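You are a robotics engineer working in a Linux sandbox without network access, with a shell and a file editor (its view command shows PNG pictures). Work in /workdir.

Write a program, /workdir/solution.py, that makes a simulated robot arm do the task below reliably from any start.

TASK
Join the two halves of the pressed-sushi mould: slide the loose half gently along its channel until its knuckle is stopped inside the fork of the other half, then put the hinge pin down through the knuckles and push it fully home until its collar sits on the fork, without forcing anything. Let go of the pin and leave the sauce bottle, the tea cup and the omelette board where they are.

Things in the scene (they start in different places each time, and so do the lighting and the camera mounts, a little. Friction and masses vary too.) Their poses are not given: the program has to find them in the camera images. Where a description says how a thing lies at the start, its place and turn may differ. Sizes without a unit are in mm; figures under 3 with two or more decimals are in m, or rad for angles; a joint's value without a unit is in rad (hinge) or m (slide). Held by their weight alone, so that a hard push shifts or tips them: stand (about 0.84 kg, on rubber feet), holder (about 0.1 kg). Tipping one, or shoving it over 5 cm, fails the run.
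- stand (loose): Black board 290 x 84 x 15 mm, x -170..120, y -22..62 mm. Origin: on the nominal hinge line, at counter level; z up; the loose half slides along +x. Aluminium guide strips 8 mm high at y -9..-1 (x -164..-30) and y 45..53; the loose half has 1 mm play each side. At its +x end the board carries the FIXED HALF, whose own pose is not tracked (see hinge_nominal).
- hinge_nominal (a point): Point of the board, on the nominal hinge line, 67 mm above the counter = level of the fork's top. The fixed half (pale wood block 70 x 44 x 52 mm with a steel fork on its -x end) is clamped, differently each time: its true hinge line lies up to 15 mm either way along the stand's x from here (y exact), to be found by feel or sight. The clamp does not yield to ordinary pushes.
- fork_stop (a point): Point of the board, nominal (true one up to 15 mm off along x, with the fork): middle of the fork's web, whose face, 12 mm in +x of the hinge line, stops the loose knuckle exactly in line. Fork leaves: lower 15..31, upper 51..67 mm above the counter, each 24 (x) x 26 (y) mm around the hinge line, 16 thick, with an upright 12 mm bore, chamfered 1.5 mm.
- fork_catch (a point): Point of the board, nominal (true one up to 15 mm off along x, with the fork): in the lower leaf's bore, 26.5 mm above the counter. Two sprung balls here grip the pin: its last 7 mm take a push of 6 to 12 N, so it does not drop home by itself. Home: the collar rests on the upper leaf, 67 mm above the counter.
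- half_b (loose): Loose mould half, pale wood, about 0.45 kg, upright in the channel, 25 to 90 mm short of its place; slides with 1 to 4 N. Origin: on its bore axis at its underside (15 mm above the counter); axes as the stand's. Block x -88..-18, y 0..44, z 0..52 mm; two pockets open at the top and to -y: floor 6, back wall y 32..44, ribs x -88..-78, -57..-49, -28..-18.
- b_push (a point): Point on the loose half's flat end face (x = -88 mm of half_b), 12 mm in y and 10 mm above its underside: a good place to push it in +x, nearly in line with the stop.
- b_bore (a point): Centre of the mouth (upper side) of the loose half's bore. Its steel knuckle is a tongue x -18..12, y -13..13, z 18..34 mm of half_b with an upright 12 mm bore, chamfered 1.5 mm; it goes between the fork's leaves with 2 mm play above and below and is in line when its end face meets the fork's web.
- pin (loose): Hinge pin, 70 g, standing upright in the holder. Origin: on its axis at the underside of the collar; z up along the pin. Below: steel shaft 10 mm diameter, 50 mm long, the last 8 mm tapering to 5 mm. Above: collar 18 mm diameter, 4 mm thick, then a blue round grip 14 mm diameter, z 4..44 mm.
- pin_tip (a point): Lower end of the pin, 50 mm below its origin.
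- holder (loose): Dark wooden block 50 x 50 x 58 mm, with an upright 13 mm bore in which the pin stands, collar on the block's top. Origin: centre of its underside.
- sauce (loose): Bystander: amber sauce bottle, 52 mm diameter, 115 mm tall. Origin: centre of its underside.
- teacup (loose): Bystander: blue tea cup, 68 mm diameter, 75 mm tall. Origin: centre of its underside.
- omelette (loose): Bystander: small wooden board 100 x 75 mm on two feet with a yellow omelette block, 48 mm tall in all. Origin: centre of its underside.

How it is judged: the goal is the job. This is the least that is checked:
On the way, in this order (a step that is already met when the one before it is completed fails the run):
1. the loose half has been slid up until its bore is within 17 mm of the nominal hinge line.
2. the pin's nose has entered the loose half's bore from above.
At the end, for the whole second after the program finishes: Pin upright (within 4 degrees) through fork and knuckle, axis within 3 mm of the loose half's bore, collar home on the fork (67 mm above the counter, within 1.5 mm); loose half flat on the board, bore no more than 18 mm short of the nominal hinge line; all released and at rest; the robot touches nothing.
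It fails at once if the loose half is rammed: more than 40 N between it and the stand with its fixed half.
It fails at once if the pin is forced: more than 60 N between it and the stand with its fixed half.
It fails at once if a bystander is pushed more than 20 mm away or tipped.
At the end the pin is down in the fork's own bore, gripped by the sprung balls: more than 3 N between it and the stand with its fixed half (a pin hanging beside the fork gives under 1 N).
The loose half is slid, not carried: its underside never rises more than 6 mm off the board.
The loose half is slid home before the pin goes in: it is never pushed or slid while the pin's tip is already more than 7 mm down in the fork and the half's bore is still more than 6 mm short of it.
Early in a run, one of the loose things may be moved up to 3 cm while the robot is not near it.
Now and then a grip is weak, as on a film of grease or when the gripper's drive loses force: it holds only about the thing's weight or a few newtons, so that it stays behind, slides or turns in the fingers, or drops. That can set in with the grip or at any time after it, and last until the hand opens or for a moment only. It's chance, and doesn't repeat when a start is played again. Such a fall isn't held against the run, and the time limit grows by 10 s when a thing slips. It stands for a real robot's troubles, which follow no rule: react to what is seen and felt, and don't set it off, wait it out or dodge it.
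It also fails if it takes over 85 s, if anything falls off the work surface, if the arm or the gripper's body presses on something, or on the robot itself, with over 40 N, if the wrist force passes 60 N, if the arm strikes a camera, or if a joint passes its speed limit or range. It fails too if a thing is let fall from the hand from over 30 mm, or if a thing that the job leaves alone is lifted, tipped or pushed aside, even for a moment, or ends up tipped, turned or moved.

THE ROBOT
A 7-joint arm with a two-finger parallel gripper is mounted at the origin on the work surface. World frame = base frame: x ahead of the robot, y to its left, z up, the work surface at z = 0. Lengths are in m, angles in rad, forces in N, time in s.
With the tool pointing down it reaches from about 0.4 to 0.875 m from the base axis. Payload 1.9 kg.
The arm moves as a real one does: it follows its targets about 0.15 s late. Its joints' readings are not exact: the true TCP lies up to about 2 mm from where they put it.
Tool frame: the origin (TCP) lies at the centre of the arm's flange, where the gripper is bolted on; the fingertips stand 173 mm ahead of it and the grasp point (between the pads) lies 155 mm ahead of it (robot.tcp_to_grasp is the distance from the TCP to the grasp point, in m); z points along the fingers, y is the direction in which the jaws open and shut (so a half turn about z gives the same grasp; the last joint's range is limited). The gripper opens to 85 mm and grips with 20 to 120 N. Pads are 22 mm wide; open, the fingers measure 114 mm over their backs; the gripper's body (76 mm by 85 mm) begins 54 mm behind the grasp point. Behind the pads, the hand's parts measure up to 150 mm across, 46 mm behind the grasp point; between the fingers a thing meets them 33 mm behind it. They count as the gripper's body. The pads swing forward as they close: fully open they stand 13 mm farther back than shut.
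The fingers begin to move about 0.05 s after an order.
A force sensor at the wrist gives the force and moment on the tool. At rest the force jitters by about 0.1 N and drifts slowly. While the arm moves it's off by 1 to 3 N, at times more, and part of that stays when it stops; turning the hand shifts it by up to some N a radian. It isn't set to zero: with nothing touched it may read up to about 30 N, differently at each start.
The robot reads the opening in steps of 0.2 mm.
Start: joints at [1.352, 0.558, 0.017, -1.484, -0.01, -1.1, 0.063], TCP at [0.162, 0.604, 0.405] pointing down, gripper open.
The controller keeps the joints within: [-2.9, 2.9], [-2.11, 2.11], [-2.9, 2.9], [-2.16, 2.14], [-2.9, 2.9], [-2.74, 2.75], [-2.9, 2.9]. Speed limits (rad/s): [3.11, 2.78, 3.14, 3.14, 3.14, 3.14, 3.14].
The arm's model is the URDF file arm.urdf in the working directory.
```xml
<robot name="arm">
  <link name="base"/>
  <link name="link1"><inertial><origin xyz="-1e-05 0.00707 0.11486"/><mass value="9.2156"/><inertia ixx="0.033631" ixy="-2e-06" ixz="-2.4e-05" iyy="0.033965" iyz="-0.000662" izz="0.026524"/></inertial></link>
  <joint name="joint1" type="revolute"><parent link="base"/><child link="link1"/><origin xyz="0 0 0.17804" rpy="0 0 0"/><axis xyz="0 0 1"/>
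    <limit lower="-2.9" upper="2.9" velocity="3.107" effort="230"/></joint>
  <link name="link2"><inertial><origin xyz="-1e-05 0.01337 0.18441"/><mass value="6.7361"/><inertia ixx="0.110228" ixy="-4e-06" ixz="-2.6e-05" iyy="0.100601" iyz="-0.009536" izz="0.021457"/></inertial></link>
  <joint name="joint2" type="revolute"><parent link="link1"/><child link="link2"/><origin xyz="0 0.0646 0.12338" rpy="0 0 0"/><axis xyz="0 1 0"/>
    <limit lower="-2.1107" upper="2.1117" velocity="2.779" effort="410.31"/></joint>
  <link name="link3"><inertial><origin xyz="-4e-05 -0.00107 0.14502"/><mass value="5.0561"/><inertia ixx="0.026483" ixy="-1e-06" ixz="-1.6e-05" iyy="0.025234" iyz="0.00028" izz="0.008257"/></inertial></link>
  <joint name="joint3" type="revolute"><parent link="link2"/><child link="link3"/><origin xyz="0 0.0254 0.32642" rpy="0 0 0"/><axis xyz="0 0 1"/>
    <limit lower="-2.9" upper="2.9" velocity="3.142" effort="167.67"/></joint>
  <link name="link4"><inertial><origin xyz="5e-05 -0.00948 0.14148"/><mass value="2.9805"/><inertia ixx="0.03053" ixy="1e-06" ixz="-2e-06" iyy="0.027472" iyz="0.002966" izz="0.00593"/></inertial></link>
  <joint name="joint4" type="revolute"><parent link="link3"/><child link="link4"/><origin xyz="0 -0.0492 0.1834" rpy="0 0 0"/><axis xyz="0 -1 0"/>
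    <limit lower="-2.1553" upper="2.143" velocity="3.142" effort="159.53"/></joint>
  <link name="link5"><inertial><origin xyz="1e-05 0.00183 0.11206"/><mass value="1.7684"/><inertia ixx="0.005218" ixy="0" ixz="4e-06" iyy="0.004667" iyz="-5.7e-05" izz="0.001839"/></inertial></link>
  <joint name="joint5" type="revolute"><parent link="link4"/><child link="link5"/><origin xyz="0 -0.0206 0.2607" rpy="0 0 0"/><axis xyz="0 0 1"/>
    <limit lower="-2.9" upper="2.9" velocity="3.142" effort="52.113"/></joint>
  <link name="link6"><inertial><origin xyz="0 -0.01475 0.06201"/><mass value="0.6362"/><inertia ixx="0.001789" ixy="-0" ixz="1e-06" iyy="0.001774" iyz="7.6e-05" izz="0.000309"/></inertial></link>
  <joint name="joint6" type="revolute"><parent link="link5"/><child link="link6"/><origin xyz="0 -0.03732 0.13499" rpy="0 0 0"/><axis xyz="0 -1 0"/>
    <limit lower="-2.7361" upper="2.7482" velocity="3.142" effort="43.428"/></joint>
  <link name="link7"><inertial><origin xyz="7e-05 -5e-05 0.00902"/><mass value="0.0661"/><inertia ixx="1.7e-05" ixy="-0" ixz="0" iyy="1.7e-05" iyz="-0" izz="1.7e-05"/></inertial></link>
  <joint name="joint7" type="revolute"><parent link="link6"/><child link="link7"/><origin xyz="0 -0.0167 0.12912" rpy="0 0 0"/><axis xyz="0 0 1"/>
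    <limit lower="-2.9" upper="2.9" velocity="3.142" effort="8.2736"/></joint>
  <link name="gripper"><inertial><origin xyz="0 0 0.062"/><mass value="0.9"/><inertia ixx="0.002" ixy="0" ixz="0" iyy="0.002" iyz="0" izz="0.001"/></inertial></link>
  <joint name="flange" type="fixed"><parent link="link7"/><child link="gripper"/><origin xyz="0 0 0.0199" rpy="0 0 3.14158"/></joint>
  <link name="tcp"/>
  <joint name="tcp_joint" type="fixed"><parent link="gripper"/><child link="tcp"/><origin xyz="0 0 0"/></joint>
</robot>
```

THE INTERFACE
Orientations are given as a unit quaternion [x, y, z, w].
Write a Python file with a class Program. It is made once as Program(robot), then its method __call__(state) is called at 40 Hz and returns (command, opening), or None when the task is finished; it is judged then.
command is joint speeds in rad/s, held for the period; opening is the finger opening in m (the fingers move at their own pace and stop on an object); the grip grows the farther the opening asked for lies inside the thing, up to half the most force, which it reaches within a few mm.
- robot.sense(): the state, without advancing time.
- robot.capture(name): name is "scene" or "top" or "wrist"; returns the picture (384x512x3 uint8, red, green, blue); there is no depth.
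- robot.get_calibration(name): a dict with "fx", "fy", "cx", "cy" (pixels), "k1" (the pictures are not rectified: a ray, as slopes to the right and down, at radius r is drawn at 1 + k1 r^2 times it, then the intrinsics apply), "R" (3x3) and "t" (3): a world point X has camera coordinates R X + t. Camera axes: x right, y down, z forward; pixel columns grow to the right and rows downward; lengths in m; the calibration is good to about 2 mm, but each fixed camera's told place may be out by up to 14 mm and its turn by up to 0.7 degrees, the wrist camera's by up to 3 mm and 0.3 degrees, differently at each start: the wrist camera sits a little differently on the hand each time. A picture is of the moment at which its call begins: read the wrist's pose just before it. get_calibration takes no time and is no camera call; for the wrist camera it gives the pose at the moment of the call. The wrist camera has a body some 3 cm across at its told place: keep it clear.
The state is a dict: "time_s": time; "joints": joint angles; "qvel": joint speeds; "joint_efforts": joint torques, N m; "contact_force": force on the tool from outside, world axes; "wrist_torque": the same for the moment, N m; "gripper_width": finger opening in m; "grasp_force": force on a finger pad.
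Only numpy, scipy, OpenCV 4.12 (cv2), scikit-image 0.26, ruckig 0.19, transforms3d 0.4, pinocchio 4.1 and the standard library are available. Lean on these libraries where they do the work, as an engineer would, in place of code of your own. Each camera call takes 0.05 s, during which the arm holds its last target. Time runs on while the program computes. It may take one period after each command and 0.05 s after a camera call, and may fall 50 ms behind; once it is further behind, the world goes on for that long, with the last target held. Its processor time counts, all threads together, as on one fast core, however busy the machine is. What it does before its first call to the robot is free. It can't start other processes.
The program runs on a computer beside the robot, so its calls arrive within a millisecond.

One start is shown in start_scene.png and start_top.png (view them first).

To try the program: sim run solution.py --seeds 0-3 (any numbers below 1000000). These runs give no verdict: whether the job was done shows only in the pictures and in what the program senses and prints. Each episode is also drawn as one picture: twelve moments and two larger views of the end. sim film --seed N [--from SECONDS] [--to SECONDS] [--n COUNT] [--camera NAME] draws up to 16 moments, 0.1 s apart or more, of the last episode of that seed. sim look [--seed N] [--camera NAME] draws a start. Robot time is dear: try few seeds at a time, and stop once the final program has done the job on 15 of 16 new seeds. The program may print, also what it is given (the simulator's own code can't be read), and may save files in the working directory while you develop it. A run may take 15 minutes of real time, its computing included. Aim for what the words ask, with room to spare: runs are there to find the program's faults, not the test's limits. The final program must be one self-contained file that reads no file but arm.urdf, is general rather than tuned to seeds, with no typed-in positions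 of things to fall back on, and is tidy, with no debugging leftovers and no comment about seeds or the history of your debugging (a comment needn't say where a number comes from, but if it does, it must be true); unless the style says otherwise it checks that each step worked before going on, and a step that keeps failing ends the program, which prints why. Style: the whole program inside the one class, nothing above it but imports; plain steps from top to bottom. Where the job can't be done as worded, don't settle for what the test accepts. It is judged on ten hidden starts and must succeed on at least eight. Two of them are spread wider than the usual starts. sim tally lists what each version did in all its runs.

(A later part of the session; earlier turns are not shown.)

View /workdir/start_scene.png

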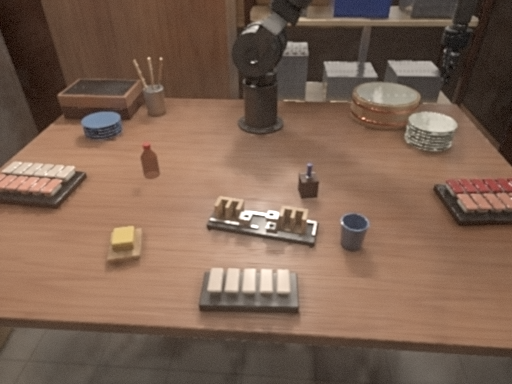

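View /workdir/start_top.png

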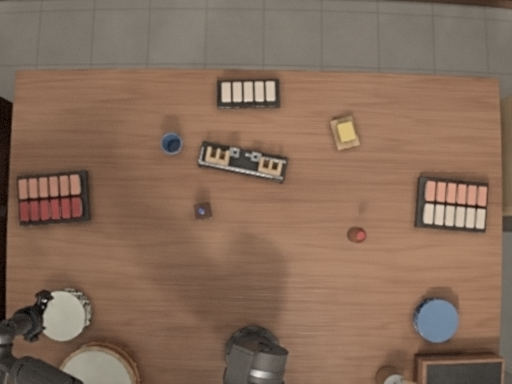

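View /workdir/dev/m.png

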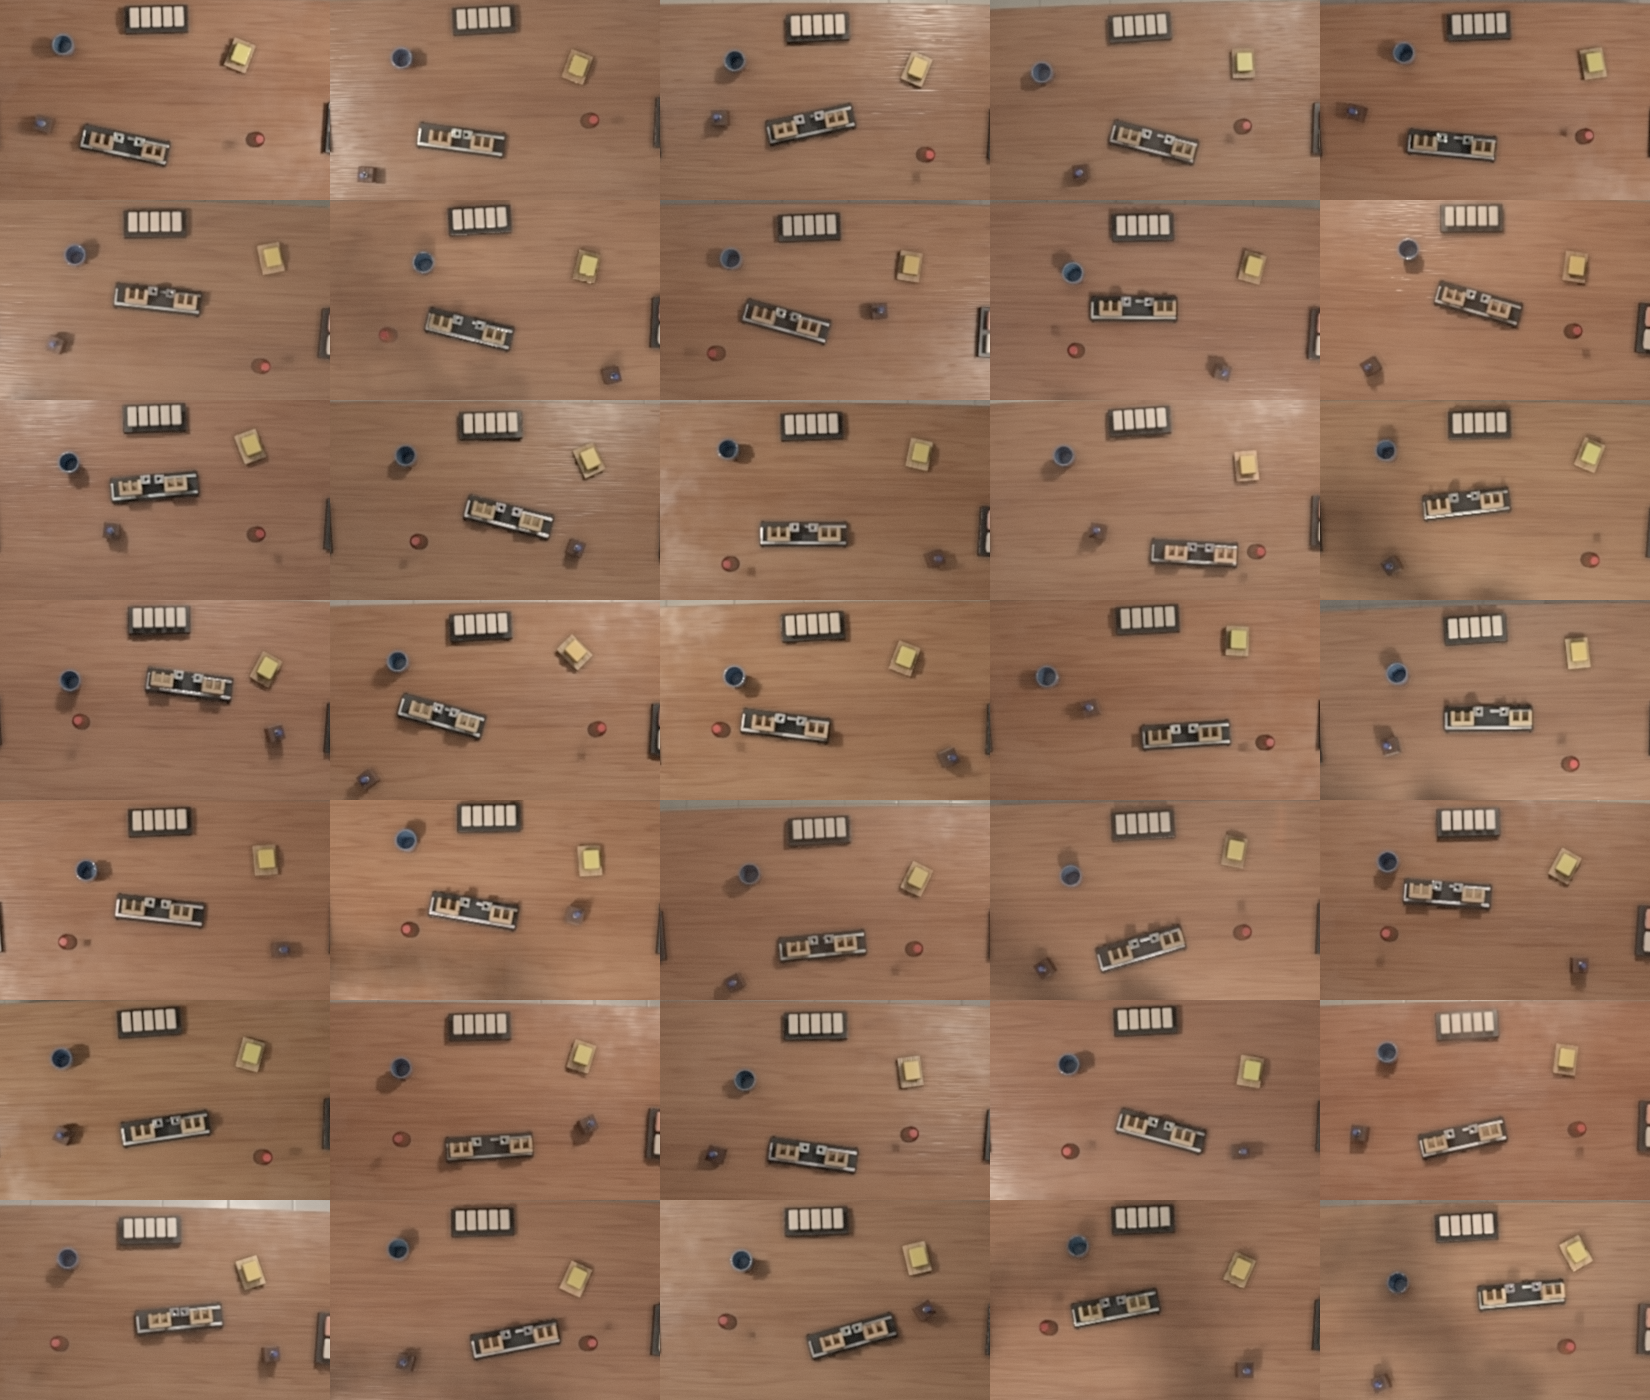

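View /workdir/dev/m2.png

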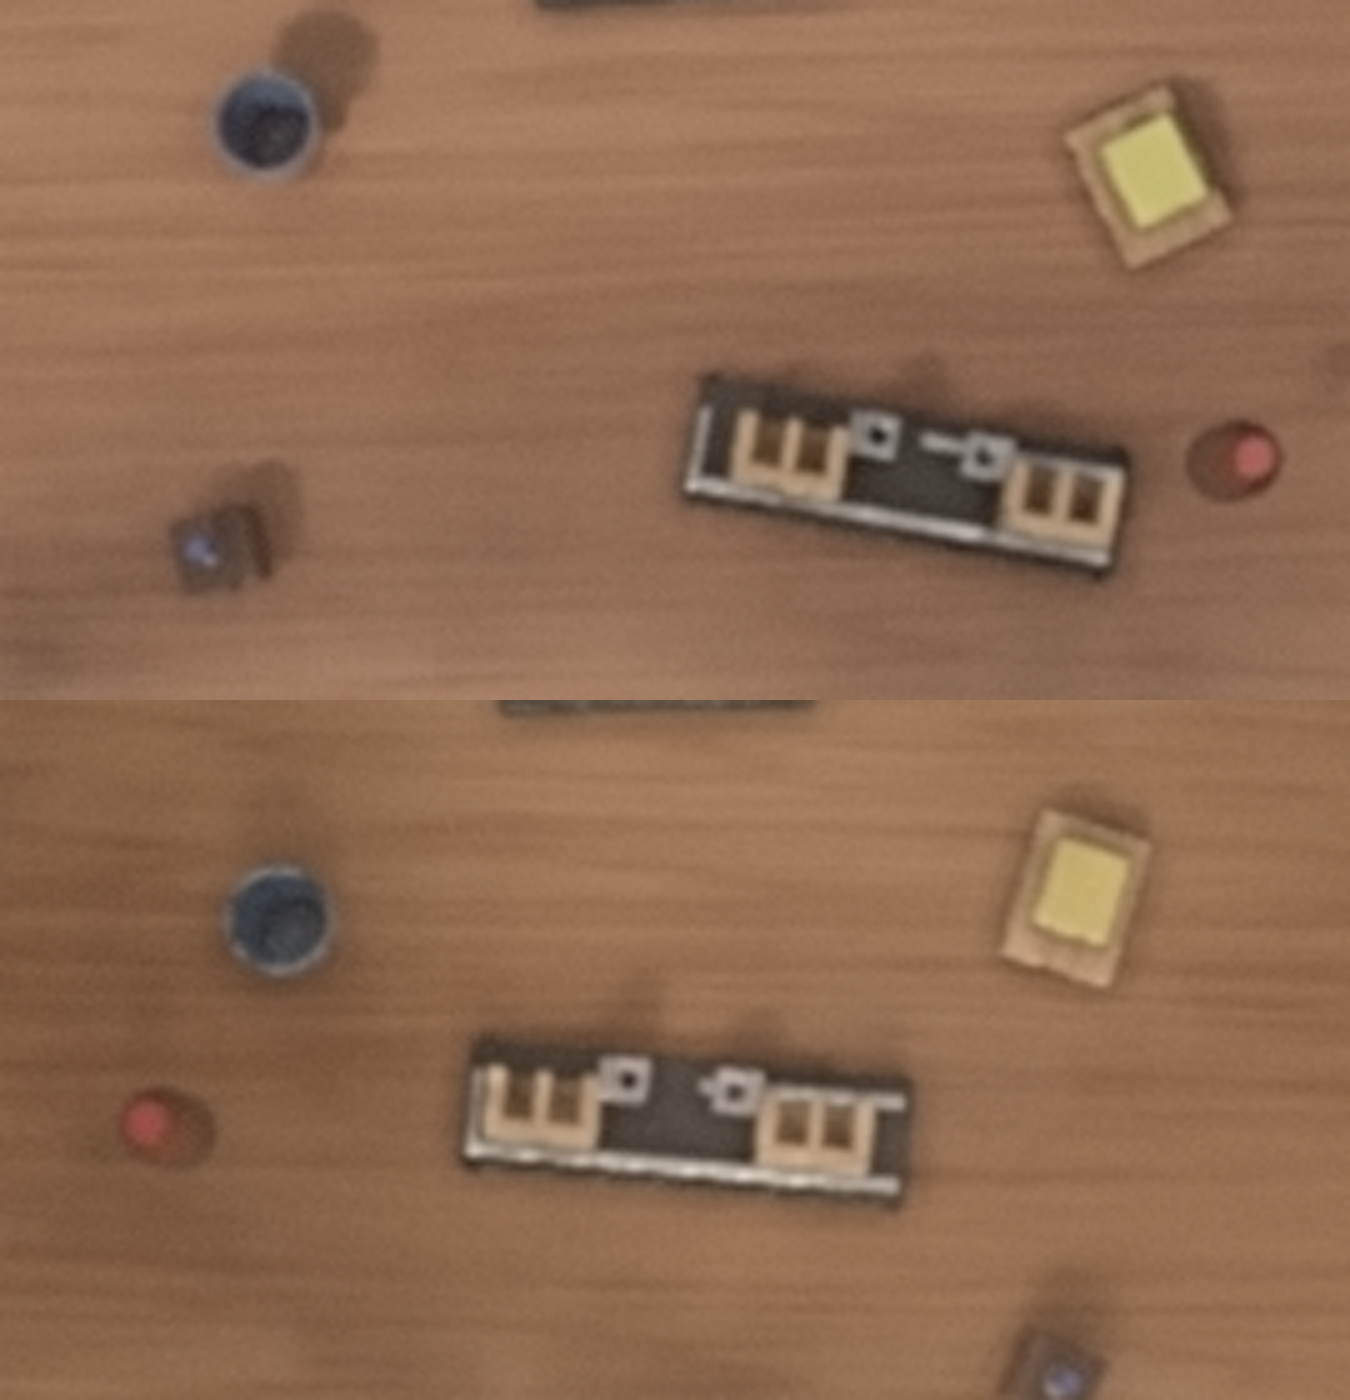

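```bash
cd /workdir; cat > dev/coarse.py <<'E'
import numpy as np, cv2, pickle, time
from scipy import ndimage
cv2.setNumThreads(1)
def project(c,X):
    P=X@c['R'].T+c['t']; s=P[...,:2]/P[...,2:]; s=s*(1+c['k1']*(s**2).sum(-1,keepdims=True))
    return s*[c['fx'],c['fy']]+[c['cx'],c['cy']]
def grid(xs,ys,z):
    X,Y=np.meshgrid(xs,ys); return np.dstack([X,Y,np.full_like(X,z)])
def sample(img,c,G):
    uv=project(c,G).astype(np.float32); return cv2.remap(img,uv[...,0],uv[...,1],cv2.INTER_LINEAR,borderMode=cv2.BORDER_REPLICATE)
def feats(img):
    f=img.astype(np.float32)+8
    L=np.log(f.mean(2)); W=np.log(f[...,0]/f[...,2])
    return L,W
def stand(img,c):
    G=grid(np.arange(.1,1.1,.004),np.arange(-.6,.6,.004),.04)
    f=sample(img,c,G).astype(np.float32)
    F=np.dstack([f.mean(2),2*(f[...,0]-f[...,2])])
    F=cv2.GaussianBlur(F,(0,0),1.0)
    best=[]
    a=np.arange(-42,43)*.004;U,V=np.meshgrid(a,a)
    for yaw in np.radians(np.arange(0,360,5)):
        x=(U*np.cos(yaw)+V*np.sin(yaw))*1000-25;y=(-U*np.sin(yaw)+V*np.cos(yaw))*1000+20
        T=np.zeros(U.shape+(2,),np.float32)
        for x0,x1,y0,y1,v in [(-170,120,-22,62,(-60,-90)),(-164,114,45,53,(60,-90)),(-164,-30,-9,-1,(30,-90)),(18,88,0,44,(20,0)),(-145,-75,0,44,(20,0)),(-12,18,-13,13,(20,-90))]:
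            T[(x>x0)&(x<x1)&(y>y0)&(y<y1)]=v
        m=(x>-190)&(x<140)&(y>-42)&(y<82)
        T[m]-=T[m].mean(0); T/=(T**2).sum()
        r=cv2.matchTemplate(F,T,cv2.TM_CCORR)
        _,s,_,(j,i)=cv2.minMaxLoc(r)
        p=G[i+42,j+42,:2]+np.array([[np.cos(yaw),-np.sin(yaw)],[np.sin(yaw),np.cos(yaw)]])@[.025,-.02]
        best.append((s,yaw,p))
    best.sort(key=lambda b:-b[0])
    alt=[b for b in best if np.cos(b[1]-best[0][1])<0.5][0]
    return best[0],alt
def holder(img,c,st):
    G=grid(np.arange(.2,.95,.002),np.arange(-.6,.6,.002),.08)
    L,W=feats(sample(img,c,G))
    def disc(A,r0,r1):
        a=np.arange(-r1,r1+1,2);d=np.hypot(*np.meshgrid(a,a));k=((d>=r0)&(d<=r1)).astype(np.float32)
        return cv2.filter2D(A,-1,k/k.sum())
    w0,w1,w2=disc(W,0,6),disc(W,14,22),disc(W,44,56)
    l1,l2=disc(L,14,22),disc(L,44,56)
    s=np.minimum.reduce([w1-w0,(w2-w0)/2,l2-l1])
    out=[]
    for k in range(3):
        i,j=np.unravel_index(s.argmax(),s.shape); out.append((float(s[i,j]),G[i,j,:2])); s[np.linalg.norm(G[...,:2]-G[i,j,:2],axis=2)<.05]=-1
    return out
if __name__=='__main__':
    np.set_printoptions(precision=2,suppress=True)
    c=pickle.load(open('dev/p0.pkl','rb'))['top'][0]
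    for i in range(48):
        img=cv2.imread(f'dev/top/{i}.png')[...,::-1].copy()
        t=time.time();b,a=stand(img,c);h=holder(img,c,b)
        print(i,'%.2f %3.0f'%(b[0],np.degrees(b[1])),b[2],'alt %.2f'%a[0],a[2],*['| %.2f %s'%x for x in h],'%.2f'%(time.time()-t))
E
python3 dev/coarse.py
```

```text
0 0.49  75 [ 0.59 -0.03] alt 0.43 [ 0.53 -0.07] | 0.30 [0.73 0.3 ] | 0.28 [0.52 0.41] | 0.20 [0.72 0.26] 0.49
1 0.52 105 [0.6 0.2] alt 0.47 [0.57 0.13] | 0.28 [0.74 0.35] | 0.22 [ 0.42 -0.29] | 0.18 [0.52 0.28] 0.44
2 0.53  75 [ 0.61 -0.03] alt 0.51 [ 0.55 -0.07] | 0.32 [0.78 0.3 ] | 0.22 [0.5  0.35] | 0.21 [ 0.2 -0.6] 0.46
3 0.47  90 [0.5  0.03] alt 0.45 [ 0.46 -0.02] | 0.33 [0.74 0.28] | 0.20 [ 0.2  -0.56] | 0.17 [0.54 0.55] 0.41
4 0.50  75 [0.52 0.15] alt 0.40 [0.47 0.11] | 0.29 [0.69 0.28] | 0.26 [ 0.5  -0.28] | 0.16 [ 0.49 -0.  ] 0.41
5 0.51  85 [0.55 0.15] alt 0.43 [0.51 0.09] | 0.31 [0.76 0.28] | 0.30 [ 0.43 -0.24] | 0.18 [ 0.2  -0.58] 0.43
6 0.45  85 [0.55 0.04] alt 0.39 [ 0.5  -0.01] | 0.26 [ 0.36 -0.23] | 0.23 [0.67 0.27] | 0.16 [ 0.48 -0.11] 0.40
7 0.50 260 [ 0.57 -0.06] alt 0.48 [ 0.62 -0.01] | 0.34 [0.76 0.24] | 0.31 [ 0.39 -0.24] | 0.17 [ 0.54 -0.15] 0.42
8 0.49 100 [0.55 0.14] alt 0.40 [0.52 0.08] | 0.29 [0.73 0.25] | 0.25 [ 0.57 -0.41] | 0.16 [0.52 0.54] 0.38
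9 0.47 100 [ 0.5 -0.1] alt 0.42 [ 0.47 -0.16] | 0.29 [0.59 0.22] | 0.28 [0.77 0.3 ] | 0.17 [ 0.48 -0.25] 0.40
10 0.44  80 [ 0.52 -0.11] alt 0.37 [ 0.46 -0.16] | 0.30 [ 0.2 -0.6] | 0.27 [0.44 0.32] | 0.23 [0.73 0.27] 0.43
11 0.56  75 [ 0.55 -0.07] alt 0.45 [ 0.49 -0.1 ] | 0.29 [ 0.2  -0.56] | 0.29 [0.72 0.24] | 0.27 [0.39 0.35] 0.45
12 0.51  80 [0.48 0.14] alt 0.43 [0.43 0.09] | 0.28 [0.79 0.32] | 0.19 [0.49 0.24] | 0.19 [0.52 0.38] 0.42
13 0.41  85 [0.49 0.12] alt 0.36 [0.45 0.07] | 0.21 [0.72 0.27] | 0.17 [0.36 0.41] | 0.17 [0.75 0.31] 0.42
14 0.45 100 [0.54 0.07] alt 0.45 [0.51 0.  ] | 0.31 [0.74 0.28] | 0.22 [0.54 0.33] | 0.16 [ 0.52 -0.1 ] 0.39
15 0.41  75 [0.49 0.01] alt 0.38 [ 0.44 -0.03] | 0.30 [0.37 0.23] | 0.18 [0.67 0.36] | 0.14 [0.47 0.12] 0.38
16 0.50  85 [0.48 0.12] alt 0.41 [0.43 0.07] | 0.33 [0.76 0.24] | 0.33 [0.56 0.41] | 0.18 [0.44 0.23] 0.37
17 0.50  85 [0.63 0.03] alt 0.42 [ 0.58 -0.02] | 0.21 [0.76 0.26] | 0.16 [0.73 0.3 ] | 0.14 [0.62 0.14] 0.43
18 0.48  75 [0.53 0.09] alt 0.42 [0.48 0.05] | 0.33 [ 0.36 -0.39] | 0.29 [ 0.2  -0.55] | 0.28 [0.71 0.24] 0.44
19 0.44  75 [0.56 0.13] alt 0.39 [0.51 0.1 ] | 0.27 [ 0.57 -0.19] | 0.23 [0.73 0.31] | 0.18 [0.54 0.24] 0.44
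20 0.48  90 [0.6  0.08] alt 0.37 [0.55 0.02] | 0.25 [0.69 0.23] | 0.20 [ 0.37 -0.23] | 0.17 [0.55 0.18] 0.45
21 0.46 255 [ 0.56 -0.01] alt 0.43 [0.62 0.03] | 0.23 [0.38 0.36] | 0.19 [0.74 0.23] | 0.16 [ 0.53 -0.1 ] 0.42
22 0.51 275 [ 0.63 -0.  ] alt 0.47 [0.67 0.05] | 0.38 [0.71 0.31] | 0.31 [0.5  0.16] | 0.18 [ 0.63 -0.1 ] 0.39
23 0.46  75 [ 0.58 -0.03] alt 0.45 [ 0.52 -0.07] | 0.29 [ 0.45 -0.27] | 0.29 [0.76 0.29] | 0.17 [ 0.49 -0.17] 0.44
24 0.49  90 [0.51 0.09] alt 0.47 [0.47 0.03] | 0.33 [0.78 0.31] | 0.27 [ 0.42 -0.37] | 0.16 [ 0.46 -0.07] 0.41
25 0.42  85 [ 0.45 -0.13] alt 0.38 [ 0.41 -0.18] | 0.25 [0.5  0.18] | 0.23 [0.73 0.3 ] | 0.15 [ 0.41 -0.01] 0.44
26 0.51  95 [0.61 0.08] alt 0.43 [0.57 0.02] | 0.30 [0.39 0.29] | 0.24 [0.75 0.33] | 0.16 [0.79 0.3 ] 0.41
27 0.51 265 [ 0.63 -0.11] alt 0.46 [ 0.68 -0.06] | 0.32 [0.67 0.31] | 0.27 [ 0.5  -0.37] | 0.17 [ 0.61 -0.21] 0.40
28 0.53  75 [0.58 0.18] alt 0.49 [0.52 0.14] | 0.34 [0.34 0.4 ] | 0.34 [0.74 0.31] | 0.20 [0.56 0.29] 0.43
29 0.53  85 [0.54 0.14] alt 0.48 [0.49 0.08] | 0.33 [0.66 0.3 ] | 0.33 [ 0.42 -0.41] | 0.19 [0.48 0.55] 0.43
30 0.51  95 [ 0.51 -0.08] alt 0.45 [ 0.47 -0.14] | 0.33 [ 0.2 -0.6] | 0.24 [0.68 0.36] | 0.23 [0.57 0.2 ] 0.45
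31 0.49  90 [0.56 0.01] alt 0.37 [ 0.52 -0.05] | 0.29 [0.45 0.3 ] | 0.28 [0.69 0.26] | 0.15 [0.47 0.53] 0.40
32 0.47  85 [0.59 0.04] alt 0.43 [ 0.55 -0.02] | 0.34 [0.69 0.26] | 0.29 [ 0.44 -0.39] | 0.18 [ 0.58 -0.12] 0.43
33 0.55  80 [0.59 0.08] alt 0.46 [0.54 0.03] | 0.29 [0.78 0.29] | 0.21 [ 0.56 -0.28] | 0.18 [0.47 0.54] 0.43
34 0.43  95 [0.47 0.03] alt 0.41 [ 0.43 -0.03] | 0.29 [0.33 0.28] | 0.23 [0.67 0.25] | 0.17 [ 0.49 -0.12] 0.43
35 0.43 105 [0.46 0.06] alt 0.32 [ 0.43 -0.01] | 0.30 [0.38 0.35] | 0.23 [0.7  0.26] | 0.15 [0.65 0.25] 0.42
36 0.49 265 [0.6  0.09] alt 0.48 [0.65 0.14] | 0.25 [0.74 0.31] | 0.24 [ 0.39 -0.32] | 0.18 [ 0.58 -0.01] 0.40
37 0.55 100 [0.53 0.01] alt 0.47 [ 0.49 -0.05] | 0.34 [0.71 0.33] | 0.22 [ 0.2  -0.58] | 0.22 [0.49 0.32] 0.40
38 0.42  95 [0.47 0.04] alt 0.40 [ 0.43 -0.02] | 0.26 [0.69 0.31] | 0.20 [ 0.52 -0.31] | 0.18 [0.72 0.27] 0.40
39 0.47  85 [0.45 0.06] alt 0.45 [0.4 0. ] | 0.35 [0.42 0.35] | 0.34 [0.68 0.23] | 0.18 [0.44 0.55] 0.40
40 0.47  75 [ 0.53 -0.01] alt 0.40 [ 0.47 -0.05] | 0.25 [ 0.44 -0.29] | 0.24 [0.73 0.28] | 0.22 [ 0.21 -0.6 ] 0.40
41 0.44 105 [0.49 0.09] alt 0.43 [0.46 0.03] | 0.26 [0.49 0.4 ] | 0.24 [0.73 0.3 ] | 0.18 [0.78 0.3 ] 0.44
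42 0.40  95 [ 0.56 -0.03] alt 0.38 [ 0.52 -0.08] | 0.21 [0.71 0.32] | 0.17 [ 0.43 -0.36] | 0.17 [0.53 0.07] 0.41
43 0.49 100 [ 0.49 -0.05] alt 0.39 [ 0.46 -0.12] | 0.29 [0.75 0.31] | 0.26 [0.4  0.28] | 0.16 [0.52 0.56] 0.40
44 0.46 105 [ 0.5  -0.07] alt 0.44 [ 0.47 -0.13] | 0.32 [ 0.57 -0.34] | 0.32 [0.71 0.27] | 0.18 [ 0.55 -0.21] 0.44
45 0.49 100 [0.59 0.15] alt 0.44 [0.56 0.09] | 0.32 [ 0.2  -0.58] | 0.29 [0.76 0.26] | 0.29 [ 0.38 -0.3 ] 0.41
46 0.50  95 [ 0.64 -0.1 ] alt 0.42 [ 0.6  -0.16] | 0.33 [0.67 0.27] | 0.27 [0.33 0.32] | 0.17 [ 0.2  -0.57] 0.40
47 0.49 255 [0.51 0.06] alt 0.47 [0.56 0.1 ] | 0.36 [0.67 0.32] | 0.28 [0.36 0.38] | 0.17 [0.42 0.55] 0.41
```

```bash
cd /workdir; cat > dev/ik.py <<'E'
import numpy as np, pinocchio as pin
from scipy.optimize import least_squares
np.set_printoptions(precision=2,suppress=True)
m=pin.buildModelFromUrdf('arm.urdf');d=m.createData();f=m.getFrameId('tcp')
R=np.diag([1.,-1,-1])
for z in (.055,.085,.2):
 for r in (.38,.4,.42,.44):
  out=[]
  for q3 in (-.9,-.6,-.3,0,.3,.6,.9):
    def e(x):
        q=np.insert(x,2,q3);pin.framesForwardKinematics(m,d,q);T=d.oMf[f]
        return np.r_[T.translation-[r,0,z+.155],pin.log3(T.rotation@R.T)]
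    s=least_squares(e,[0,.3,-2,0,-.8,0]);out.append(s.x[2])
  print(z,r,np.array(out),s.x)
E
python3 dev/ik.py
cat > dev/p1.py <<'E'
import numpy as np, pinocchio as pin, pickle
class Program:
    def __init__(s,r):
        s.r=r; s.m=pin.buildModelFromUrdf('arm.urdf'); s.d=s.m.createData(); s.f=s.m.getFrameId('tcp'); s.g=s.run(); s.open=.085; s.log=[]; s.shots=[]
    def __call__(s,st):
        s.st=st
        return next(s.g,None)
    def fk(s,q):
        pin.framesForwardKinematics(s.m,s.d,q); T=s.d.oMf[s.f].homogeneous.copy(); T[:3,3]+=T[:3,2]*.1547; return T
    def step(s,g):
        s.goal=g; R=pin.rpy.rpyToMatrix(np.pi,g[4],g[3]); p=g[:3]-R[:,2]*.1547; q=s.q.copy()
        for _ in range(3):
            J=pin.computeFrameJacobian(s.m,s.d,q,s.f,pin.LOCAL_WORLD_ALIGNED);pin.framesForwardKinematics(s.m,s.d,q);T=s.d.oMf[s.f]; J[:,2]=0
            q+=np.linalg.pinv(J)@np.r_[p-T.translation,pin.log3(R@T.rotation.T)]
        v=(q-s.q)*40; s.log.append((s.q.copy(),dict(s.st))); s.q=q
        yield v,s.open
    def move(s,g,T,w=.5):
        a=s.goal.copy();g=np.array(g,float)
        for u in np.linspace(0,1,int(T*40)+1)[1:]: yield from s.step(a+(g-a)*u**3*(10-15*u+6*u*u))
        for _ in range(int(w*40)): yield from s.step(g)
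    def shot(s,n='wrist'):
        st=s.r.sense();c=s.r.get_calibration(n);s.shots.append((n,s.fk(st['joints']),c,s.r.capture(n)))
    def run(s):
        s.q=np.array(s.st['joints']);T=s.fk(s.q);s.goal=np.r_[T[:3,3],np.arctan2(T[1,0],T[0,0]),0]
        s.shot('top');s.shot('scene')
        y=np.radians(-15)
        yield from s.move([.52,.41,.2,.6,0],1.5);s.shot()
        yield from s.move([.52,.41,.14,.6,0],.8);s.shot()
        yield from s.move([.56,-.05,.2,y,0],1.8);s.shot()
        yield from s.move([.58,-.04,.13,y,0],.8);s.shot()
        yield from s.move([.58,-.04,.13,y+1.57,0],1.3);s.shot()
        yield from s.move([.58,-.04,.13,y-1.57,0],2.4);s.shot()
        s.open=0.014
        yield from s.move([.58,-.04,.16,y,0],1.3);s.shot();s.shot('scene')
        pickle.dump((s.shots,s.log),open('dev/p1.pkl','wb'))
E
sim run dev/p1.py --seeds 0; python3 -c "
import pickle,cv2,numpy as np
S,L=pickle.load(open('dev/p1.pkl','rb'))
I=[cv2.resize(s[3][...,::-1],None,fx=1.5,fy=1.5,interpolation=cv2.INTER_CUBIC) for s in S[2:]]
cv2.imwrite('dev/m.png',np.vstack([np.hstack(I[i:i+2]) for i in range(0,8,2)]))
np.set_printoptions(precision=2,suppress=True,linewidth=200)
for q,s in L[:130:3]+L[130::20]: print('%.3f'%s['time_s'],(s['joints']-q)*1000,s['contact_force'],s['wrist_torque'],round(s['gripper_width'],4))
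for n,T,c,_ in S[2:-1]:
    C=np.eye(4);C[:3,:3]=c['R'];C[:3,3]=c['t'];print((np.linalg.inv(C@T))[:3].ravel()*1000)
"
```

View /workdir/dev/m.png

```text
0.055 0.38 [-2.05 -2.11 -2.19 -2.3  -2.43 -2.52 -2.57] [-0.65  0.53 -2.57 -1.1  -0.46  1.23]
0.055 0.4 [-2.   -2.06 -2.14 -2.25 -2.37 -2.46 -2.52] [-0.64  0.55 -2.52 -1.05 -0.49  1.17]
0.055 0.42 [-1.95 -2.01 -2.09 -2.2  -2.31 -2.4  -2.47] [-0.64  0.57 -2.47 -1.   -0.52  1.12]
0.055 0.44 [-1.9  -1.96 -2.04 -2.15 -2.26 -2.35 -2.41] [-0.63  0.59 -2.41 -0.97 -0.55  1.07]
0.085 0.38 [-2.05 -2.11 -2.19 -2.29 -2.39 -2.47 -2.54] [-0.63  0.42 -2.54 -0.81 -0.46  0.98]
0.085 0.4 [-2.   -2.06 -2.14 -2.24 -2.34 -2.42 -2.49] [-0.63  0.45 -2.49 -0.8  -0.5   0.95]
0.085 0.42 [-1.95 -2.01 -2.09 -2.19 -2.28 -2.37 -2.44] [-0.63  0.48 -2.44 -0.78 -0.53  0.92]
0.085 0.44 [-1.9  -1.96 -2.04 -2.14 -2.23 -2.32 -2.38] [-0.62  0.5  -2.38 -0.77 -0.57  0.9 ]
0.2 0.38 [-1.99 -2.05 -2.12 -2.18 -2.25 -2.31 -2.36] [-0.67  0.11 -2.36 -0.13 -0.72  0.33]
0.2 0.4 [-1.94 -2.   -2.07 -2.14 -2.2  -2.26 -2.32] [-0.66  0.15 -2.32 -0.18 -0.74  0.36]
0.2 0.42 [-1.89 -1.95 -2.02 -2.09 -2.16 -2.22 -2.28] [-0.66  0.19 -2.28 -0.22 -0.76  0.4 ]
0.2 0.44 [-1.84 -1.9  -1.97 -2.04 -2.11 -2.18 -2.23] [-0.65  0.23 -2.23 -0.26 -0.78  0.42]
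seed 0: ran (15.2 s)
  peaks (forces smoothed over 0.04 s; joint_speed as a share of its limit): {'wrist_N': 1.1, 'joint_speed': 0.75}
seed 0 drawn, picture: /workdir/pics/film_2_0.png
1 run
0.000 [0. 0. 0. 0. 0. 0. 0.] [  4.15   7.89 -13.22] [ 0.2  -0.25 -0.09] 0.0854
0.175 [ 0.68 -0.24 -0.    1.96  0.14 -2.57 -0.22] [  4.05   8.17 -13.05] [ 0.21 -0.26 -0.1 ] 0.085
0.250 [ 5.34  0.09 -0.    4.55  0.13 -4.28 -0.84] [  4.05   7.8  -13.28] [ 0.2  -0.25 -0.09] 0.085
0.325 [16.54  1.48  0.05 10.66  0.14 -8.21 -2.29] [  3.2    7.64 -13.06] [ 0.18 -0.18 -0.08] 0.085
0.400 [ 31.76   3.49   0.06  20.47   0.12 -11.16  -4.64] [  2.5    8.9  -11.95] [ 0.27 -0.19 -0.09] 0.085
0.475 [ 48.37   5.05   0.06  27.16   0.12 -15.05  -5.67] [  4.05   8.09 -13.26] [ 0.26 -0.19 -0.08] 0.085
0.550 [ 65.31   5.34   0.06  29.41   0.12 -18.82  -6.65] [  3.08   9.07 -15.33] [ 0.21 -0.19 -0.08] 0.085
0.625 [ 82.25   3.63   0.05  29.7    0.16 -21.37  -7.33] [  1.74   9.17 -14.27] [ 0.22 -0.2  -0.08] 0.085
0.700 [ 97.95  -0.45   0.05  26.58   0.24 -21.89  -7.58] [  1.7    8.16 -12.96] [ 0.2  -0.2  -0.07] 0.085
0.775 [110.55  -6.67   0.04  19.12   0.37 -20.27  -7.65] [  1.     8.74 -11.02] [ 0.2  -0.17 -0.08] 0.085
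0.850 [118.59 -15.49   0.03   8.     0.56 -16.62  -7.88] [  4.35   5.63 -13.01] [ 0.19 -0.22 -0.09] 0.085
0.925 [121.25 -27.24   0.01  -4.91   0.79 -11.5   -8.53] [  3.75   6.89 -15.29] [ 0.17 -0.23 -0.08] 0.085
1.000 [118.34 -36.7   -0.01 -20.89   1.05  -5.38  -9.6 ] [  5.47   8.67 -14.24] [ 0.19 -0.25 -0.08] 0.085
1.075 [110.18 -42.11  -0.02 -39.5    1.34   0.07 -10.82] [  4.5    9.59 -13.19] [ 0.1  -0.2  -0.08] 0.085
1.150 [ 97.72 -43.86  -0.03 -48.74   1.58   5.21 -11.78] [  6.36   7.5  -13.36] [ 0.11 -0.25 -0.07] 0.085
1.225 [ 82.19 -42.54  -0.04 -51.02   1.8   11.05 -12.03] [  6.16   7.76 -13.59] [ 0.11 -0.27 -0.07] 0.085
1.300 [ 64.92 -38.45  -0.04 -48.6    1.98  15.94 -11.31] [  3.35   6.93 -13.91] [ 0.13 -0.28 -0.07] 0.085
1.375 [ 47.26 -32.15  -0.05 -42.13   2.1   14.98  -9.63] [  5.53   9.33 -15.14] [ 0.08 -0.26 -0.08] 0.085
1.450 [ 30.57 -24.67  -0.05 -33.04   2.17  12.91  -7.29] [  5.8    5.23 -13.51] [ 0.1  -0.28 -0.08] 0.085
1.525 [ 16.43 -17.07  -0.05 -22.31   2.2    9.03  -4.58] [  5.02   7.68 -12.93] [ 0.08 -0.25 -0.06] 0.085
1.600 [  6.74 -10.29  -0.03 -12.05   2.21   5.44  -2.37] [  5.81   8.01 -13.02] [ 0.11 -0.26 -0.08] 0.085
1.675 [ 2.45 -6.09 -0.01 -6.03  2.22  3.24 -1.13] [  5.42   7.09 -13.54] [ 0.11 -0.24 -0.07] 0.085
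1.750 [ 1.48 -4.22  0.01 -3.24  2.23  1.98 -0.55] [  5.43   7.68 -13.69] [ 0.12 -0.22 -0.06] 0.085
1.825 [ 1.48 -3.48  0.01 -1.81  2.23  1.28 -0.29] [  5.29   7.44 -13.34] [ 0.14 -0.21 -0.08] 0.085
1.900 [ 1.48 -3.03  0.01 -0.96  2.23  0.86 -0.16] [  5.39   7.5  -13.49] [ 0.13 -0.24 -0.09] 0.085
1.975 [ 1.48 -2.57  0.01 -0.45  2.21  0.59 -0.1 ] [  5.05   7.5  -13.58] [ 0.15 -0.19 -0.06] 0.085
2.050 [ 1.48 -2.11  0.01 -0.13  0.25  0.42 -0.07] [  5.43   7.48 -13.61] [ 0.13 -0.23 -0.06] 0.085
2.175 [ 1.25 -1.58  0.02  0.19  0.24  0.21 -0.04] [  4.77   7.62 -13.66] [ 0.12 -0.21 -0.06] 0.085
2.250 [ 0.46 -2.34  0.01  1.25  0.26 -1.73 -0.05] [  5.14   7.54 -13.36] [ 0.12 -0.21 -0.07] 0.085
2.325 [-0.01 -5.42  0.01  4.71  0.37 -8.6  -0.11] [  5.06   7.72 -13.3 ] [ 0.13 -0.21 -0.09] 0.085
2.400 [ -0.18 -10.47   0.01  10.99   0.57 -21.31  -0.22] [  4.8    7.28 -13.6 ] [ 0.11 -0.18 -0.08] 0.085
2.475 [ -0.19 -15.97   0.01  19.36   0.85 -30.5   -0.34] [  4.45   7.64 -13.08] [ 0.12 -0.2  -0.07] 0.085
2.550 [ -0.18 -20.31   0.01  26.05   1.19 -35.72  -0.44] [  5.31   7.69 -12.39] [ 0.15 -0.24 -0.08] 0.085
2.625 [ -0.17 -22.15   0.01  24.46   0.32 -38.09  -0.51] [  5.56   6.85 -13.06] [ 0.11 -0.2  -0.08] 0.085
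2.700 [ -0.17 -20.84   0.02  19.98   0.02 -35.87  -0.5 ] [  4.86   8.22 -14.42] [ 0.12 -0.21 -0.07] 0.085
2.775 [ -0.17 -16.72   0.02  15.02   0.26 -29.46  -0.43] [  6.16   8.05 -15.25] [ 0.13 -0.2  -0.07] 0.085
2.850 [ -0.16 -10.9    0.02  10.01   0.39 -20.4   -0.31] [  5.5    6.31 -13.07] [ 0.11 -0.22 -0.08] 0.085
2.925 [ -0.16  -5.13   0.03   5.59   0.42 -11.15  -0.17] [  6.22   7.18 -13.98] [ 0.12 -0.22 -0.07] 0.085
3.000 [-0.16 -1.72  0.03  2.81  0.42 -4.9  -0.08] [  4.8    6.55 -13.51] [ 0.12 -0.22 -0.09] 0.085
3.075 [-0.15 -1.04  0.02  1.67  0.42 -2.03 -0.03] [  5.43   7.68 -13.45] [ 0.13 -0.24 -0.07] 0.085
3.150 [-0.16 -1.05  0.02  1.3   0.42 -0.82 -0.01] [  5.5    7.38 -13.66] [ 0.13 -0.23 -0.08] 0.085
3.225 [-0.15 -1.05  0.02  1.04  0.42 -0.33 -0.01] [  5.44   7.19 -13.38] [ 0.13 -0.22 -0.06] 0.085
3.300 [-0.15 -1.05  0.02  0.85  0.4  -0.14 -0.  ] [  5.21   7.52 -13.55] [ 0.14 -0.2  -0.07] 0.085
3.375 [-0.15 -1.05  0.02  0.74 -1.28 -0.05 -0.  ] [  5.15   7.2  -13.41] [ 0.13 -0.22 -0.08] 0.085
3.400 [-0.15 -1.05  0.02  0.71 -1.27 -0.04 -0.  ] [  5.19   7.32 -13.29] [ 0.13 -0.2  -0.07] 0.085
3.950 [ 37.92  31.7    0.07  43.98  -1.71 -16.27 -15.85] [  5.05   8.87 -14.27] [ 0.2  -0.19 -0.07] 0.085
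4.450 [114.47  37.53   0.02  44.63  -3.84  -5.96 -14.57] [  6.69   8.72 -15.33] [ 0.11 -0.18 -0.04] 0.085
4.950 [ 67.21  -1.25  -0.06 -22.1   -5.05  21.51  -2.3 ] [  6.56   5.59 -12.84] [ 0.04 -0.13 -0.03] 0.085
5.450 [ 1.06 -4.01 -0.02 -3.14 -5.09  2.05 -0.02] [  5.36   5.78 -13.08] [ 0.09 -0.11 -0.02] 0.085
6.000 [ 0.12 -6.88 -0.01  1.1  -0.28 -6.25 -1.03] [  5.97   6.11 -12.94] [ 0.08 -0.12 -0.02] 0.085
6.500 [ -9.02 -26.19   0.01   5.03   3.12 -27.72  -4.71] [  3.78   5.37 -14.3 ] [ 0.08 -0.12 -0.02] 0.085
7.000 [-0.03 -1.1   0.01  1.19  3.31 -0.15 -0.  ] [  5.27   6.26 -13.26] [ 0.07 -0.1  -0.01] 0.085
7.550 [ -0.    -1.1    0.01   0.58   0.28  -0.04 131.58] [  6.33   6.42 -13.45] [ 0.11 -0.12 -0.03] 0.085
8.050 [ -0.    -1.1    0.01   0.57   0.28  -0.04 302.48] [  4.52   8.21 -14.43] [ 0.14 -0.21 -0.07] 0.085
8.550 [-0.   -1.1   0.01  0.58  0.28 -0.04 23.21] [  4.32   7.8  -13.45] [ 0.2  -0.26 -0.1 ] 0.085
9.100 [-0.   -1.1   0.01  0.58  0.28 -0.04 -0.09] [  4.     8.08 -13.23] [ 0.2  -0.25 -0.08] 0.085
9.600 [  -0.     -1.1     0.01    0.58    0.28   -0.04 -133.23] [  5.57   7.1  -11.68] [ 0.19 -0.24 -0.09] 0.085
10.100 [  -0.     -1.1     0.01    0.58    0.28   -0.04 -321.65] [  6.5    7.13 -13.36] [ 0.12 -0.21 -0.07] 0.085
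10.600 [  -0.     -1.1     0.01    0.57    0.28   -0.04 -322.15] [  5.97   4.13 -13.14] [ 0.11 -0.06  0.02] 0.085
11.100 [  -0.     -1.1     0.01    0.58    0.28   -0.04 -133.76] [  3.8    3.22 -13.81] [ 0.2  -0.    0.06] 0.085
11.600 [-0.01 -1.1  -0.    0.58 -1.29 -0.04 -2.9 ] [  3.33   4.39 -13.18] [ 0.21 -0.01  0.06] 0.085
12.150 [ 0.   -0.56  0.01  0.32 -1.34  0.75 20.08] [  3.59   4.58 -13.3 ] [0.23 0.01 0.05] 0.0727
12.650 [  0.01  12.12   0.01 -10.05  -2.15  18.75 303.35] [  4.38   5.   -12.76] [ 0.17 -0.03  0.06] 0.014
13.150 [  0.03   6.33   0.   -13.67  -2.91  11.7  128.6 ] [  6.35   4.97 -13.42] [ 0.11 -0.11 -0.01] 0.014
13.650 [ 0.03  0.02  0.   -2.6  -2.92  1.82  1.01] [  5.22   5.73 -13.49] [ 0.09 -0.11 -0.02] 0.014
[   0.3  -952.35 -305.01   77.33 1000.      0.02    0.91   -0.95   -0.86 -305.01  952.35 -123.89]
[   0.29 -952.35 -305.01   77.33 1000.      0.02    0.91   -0.95   -0.86 -305.01  952.35 -123.89]
[   0.3  -952.35 -305.02   77.33 1000.      0.02    0.9    -0.95   -0.86 -305.02  952.35 -123.89]
[   0.3  -952.35 -305.02   77.33 1000.      0.02    0.9    -0.95   -0.85 -305.02  952.35 -123.89]
[   0.29 -952.35 -305.02   77.33 1000.      0.02    0.9    -0.95   -0.85 -305.02  952.35 -123.89]
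[   0.3  -952.35 -305.02   77.33 1000.      0.02    0.91   -0.95   -0.86 -305.02  952.35 -123.89]
[   0.29 -952.35 -305.02   77.33 1000.      0.02    0.9    -0.95   -0.85 -305.02  952.35 -123.89]
```

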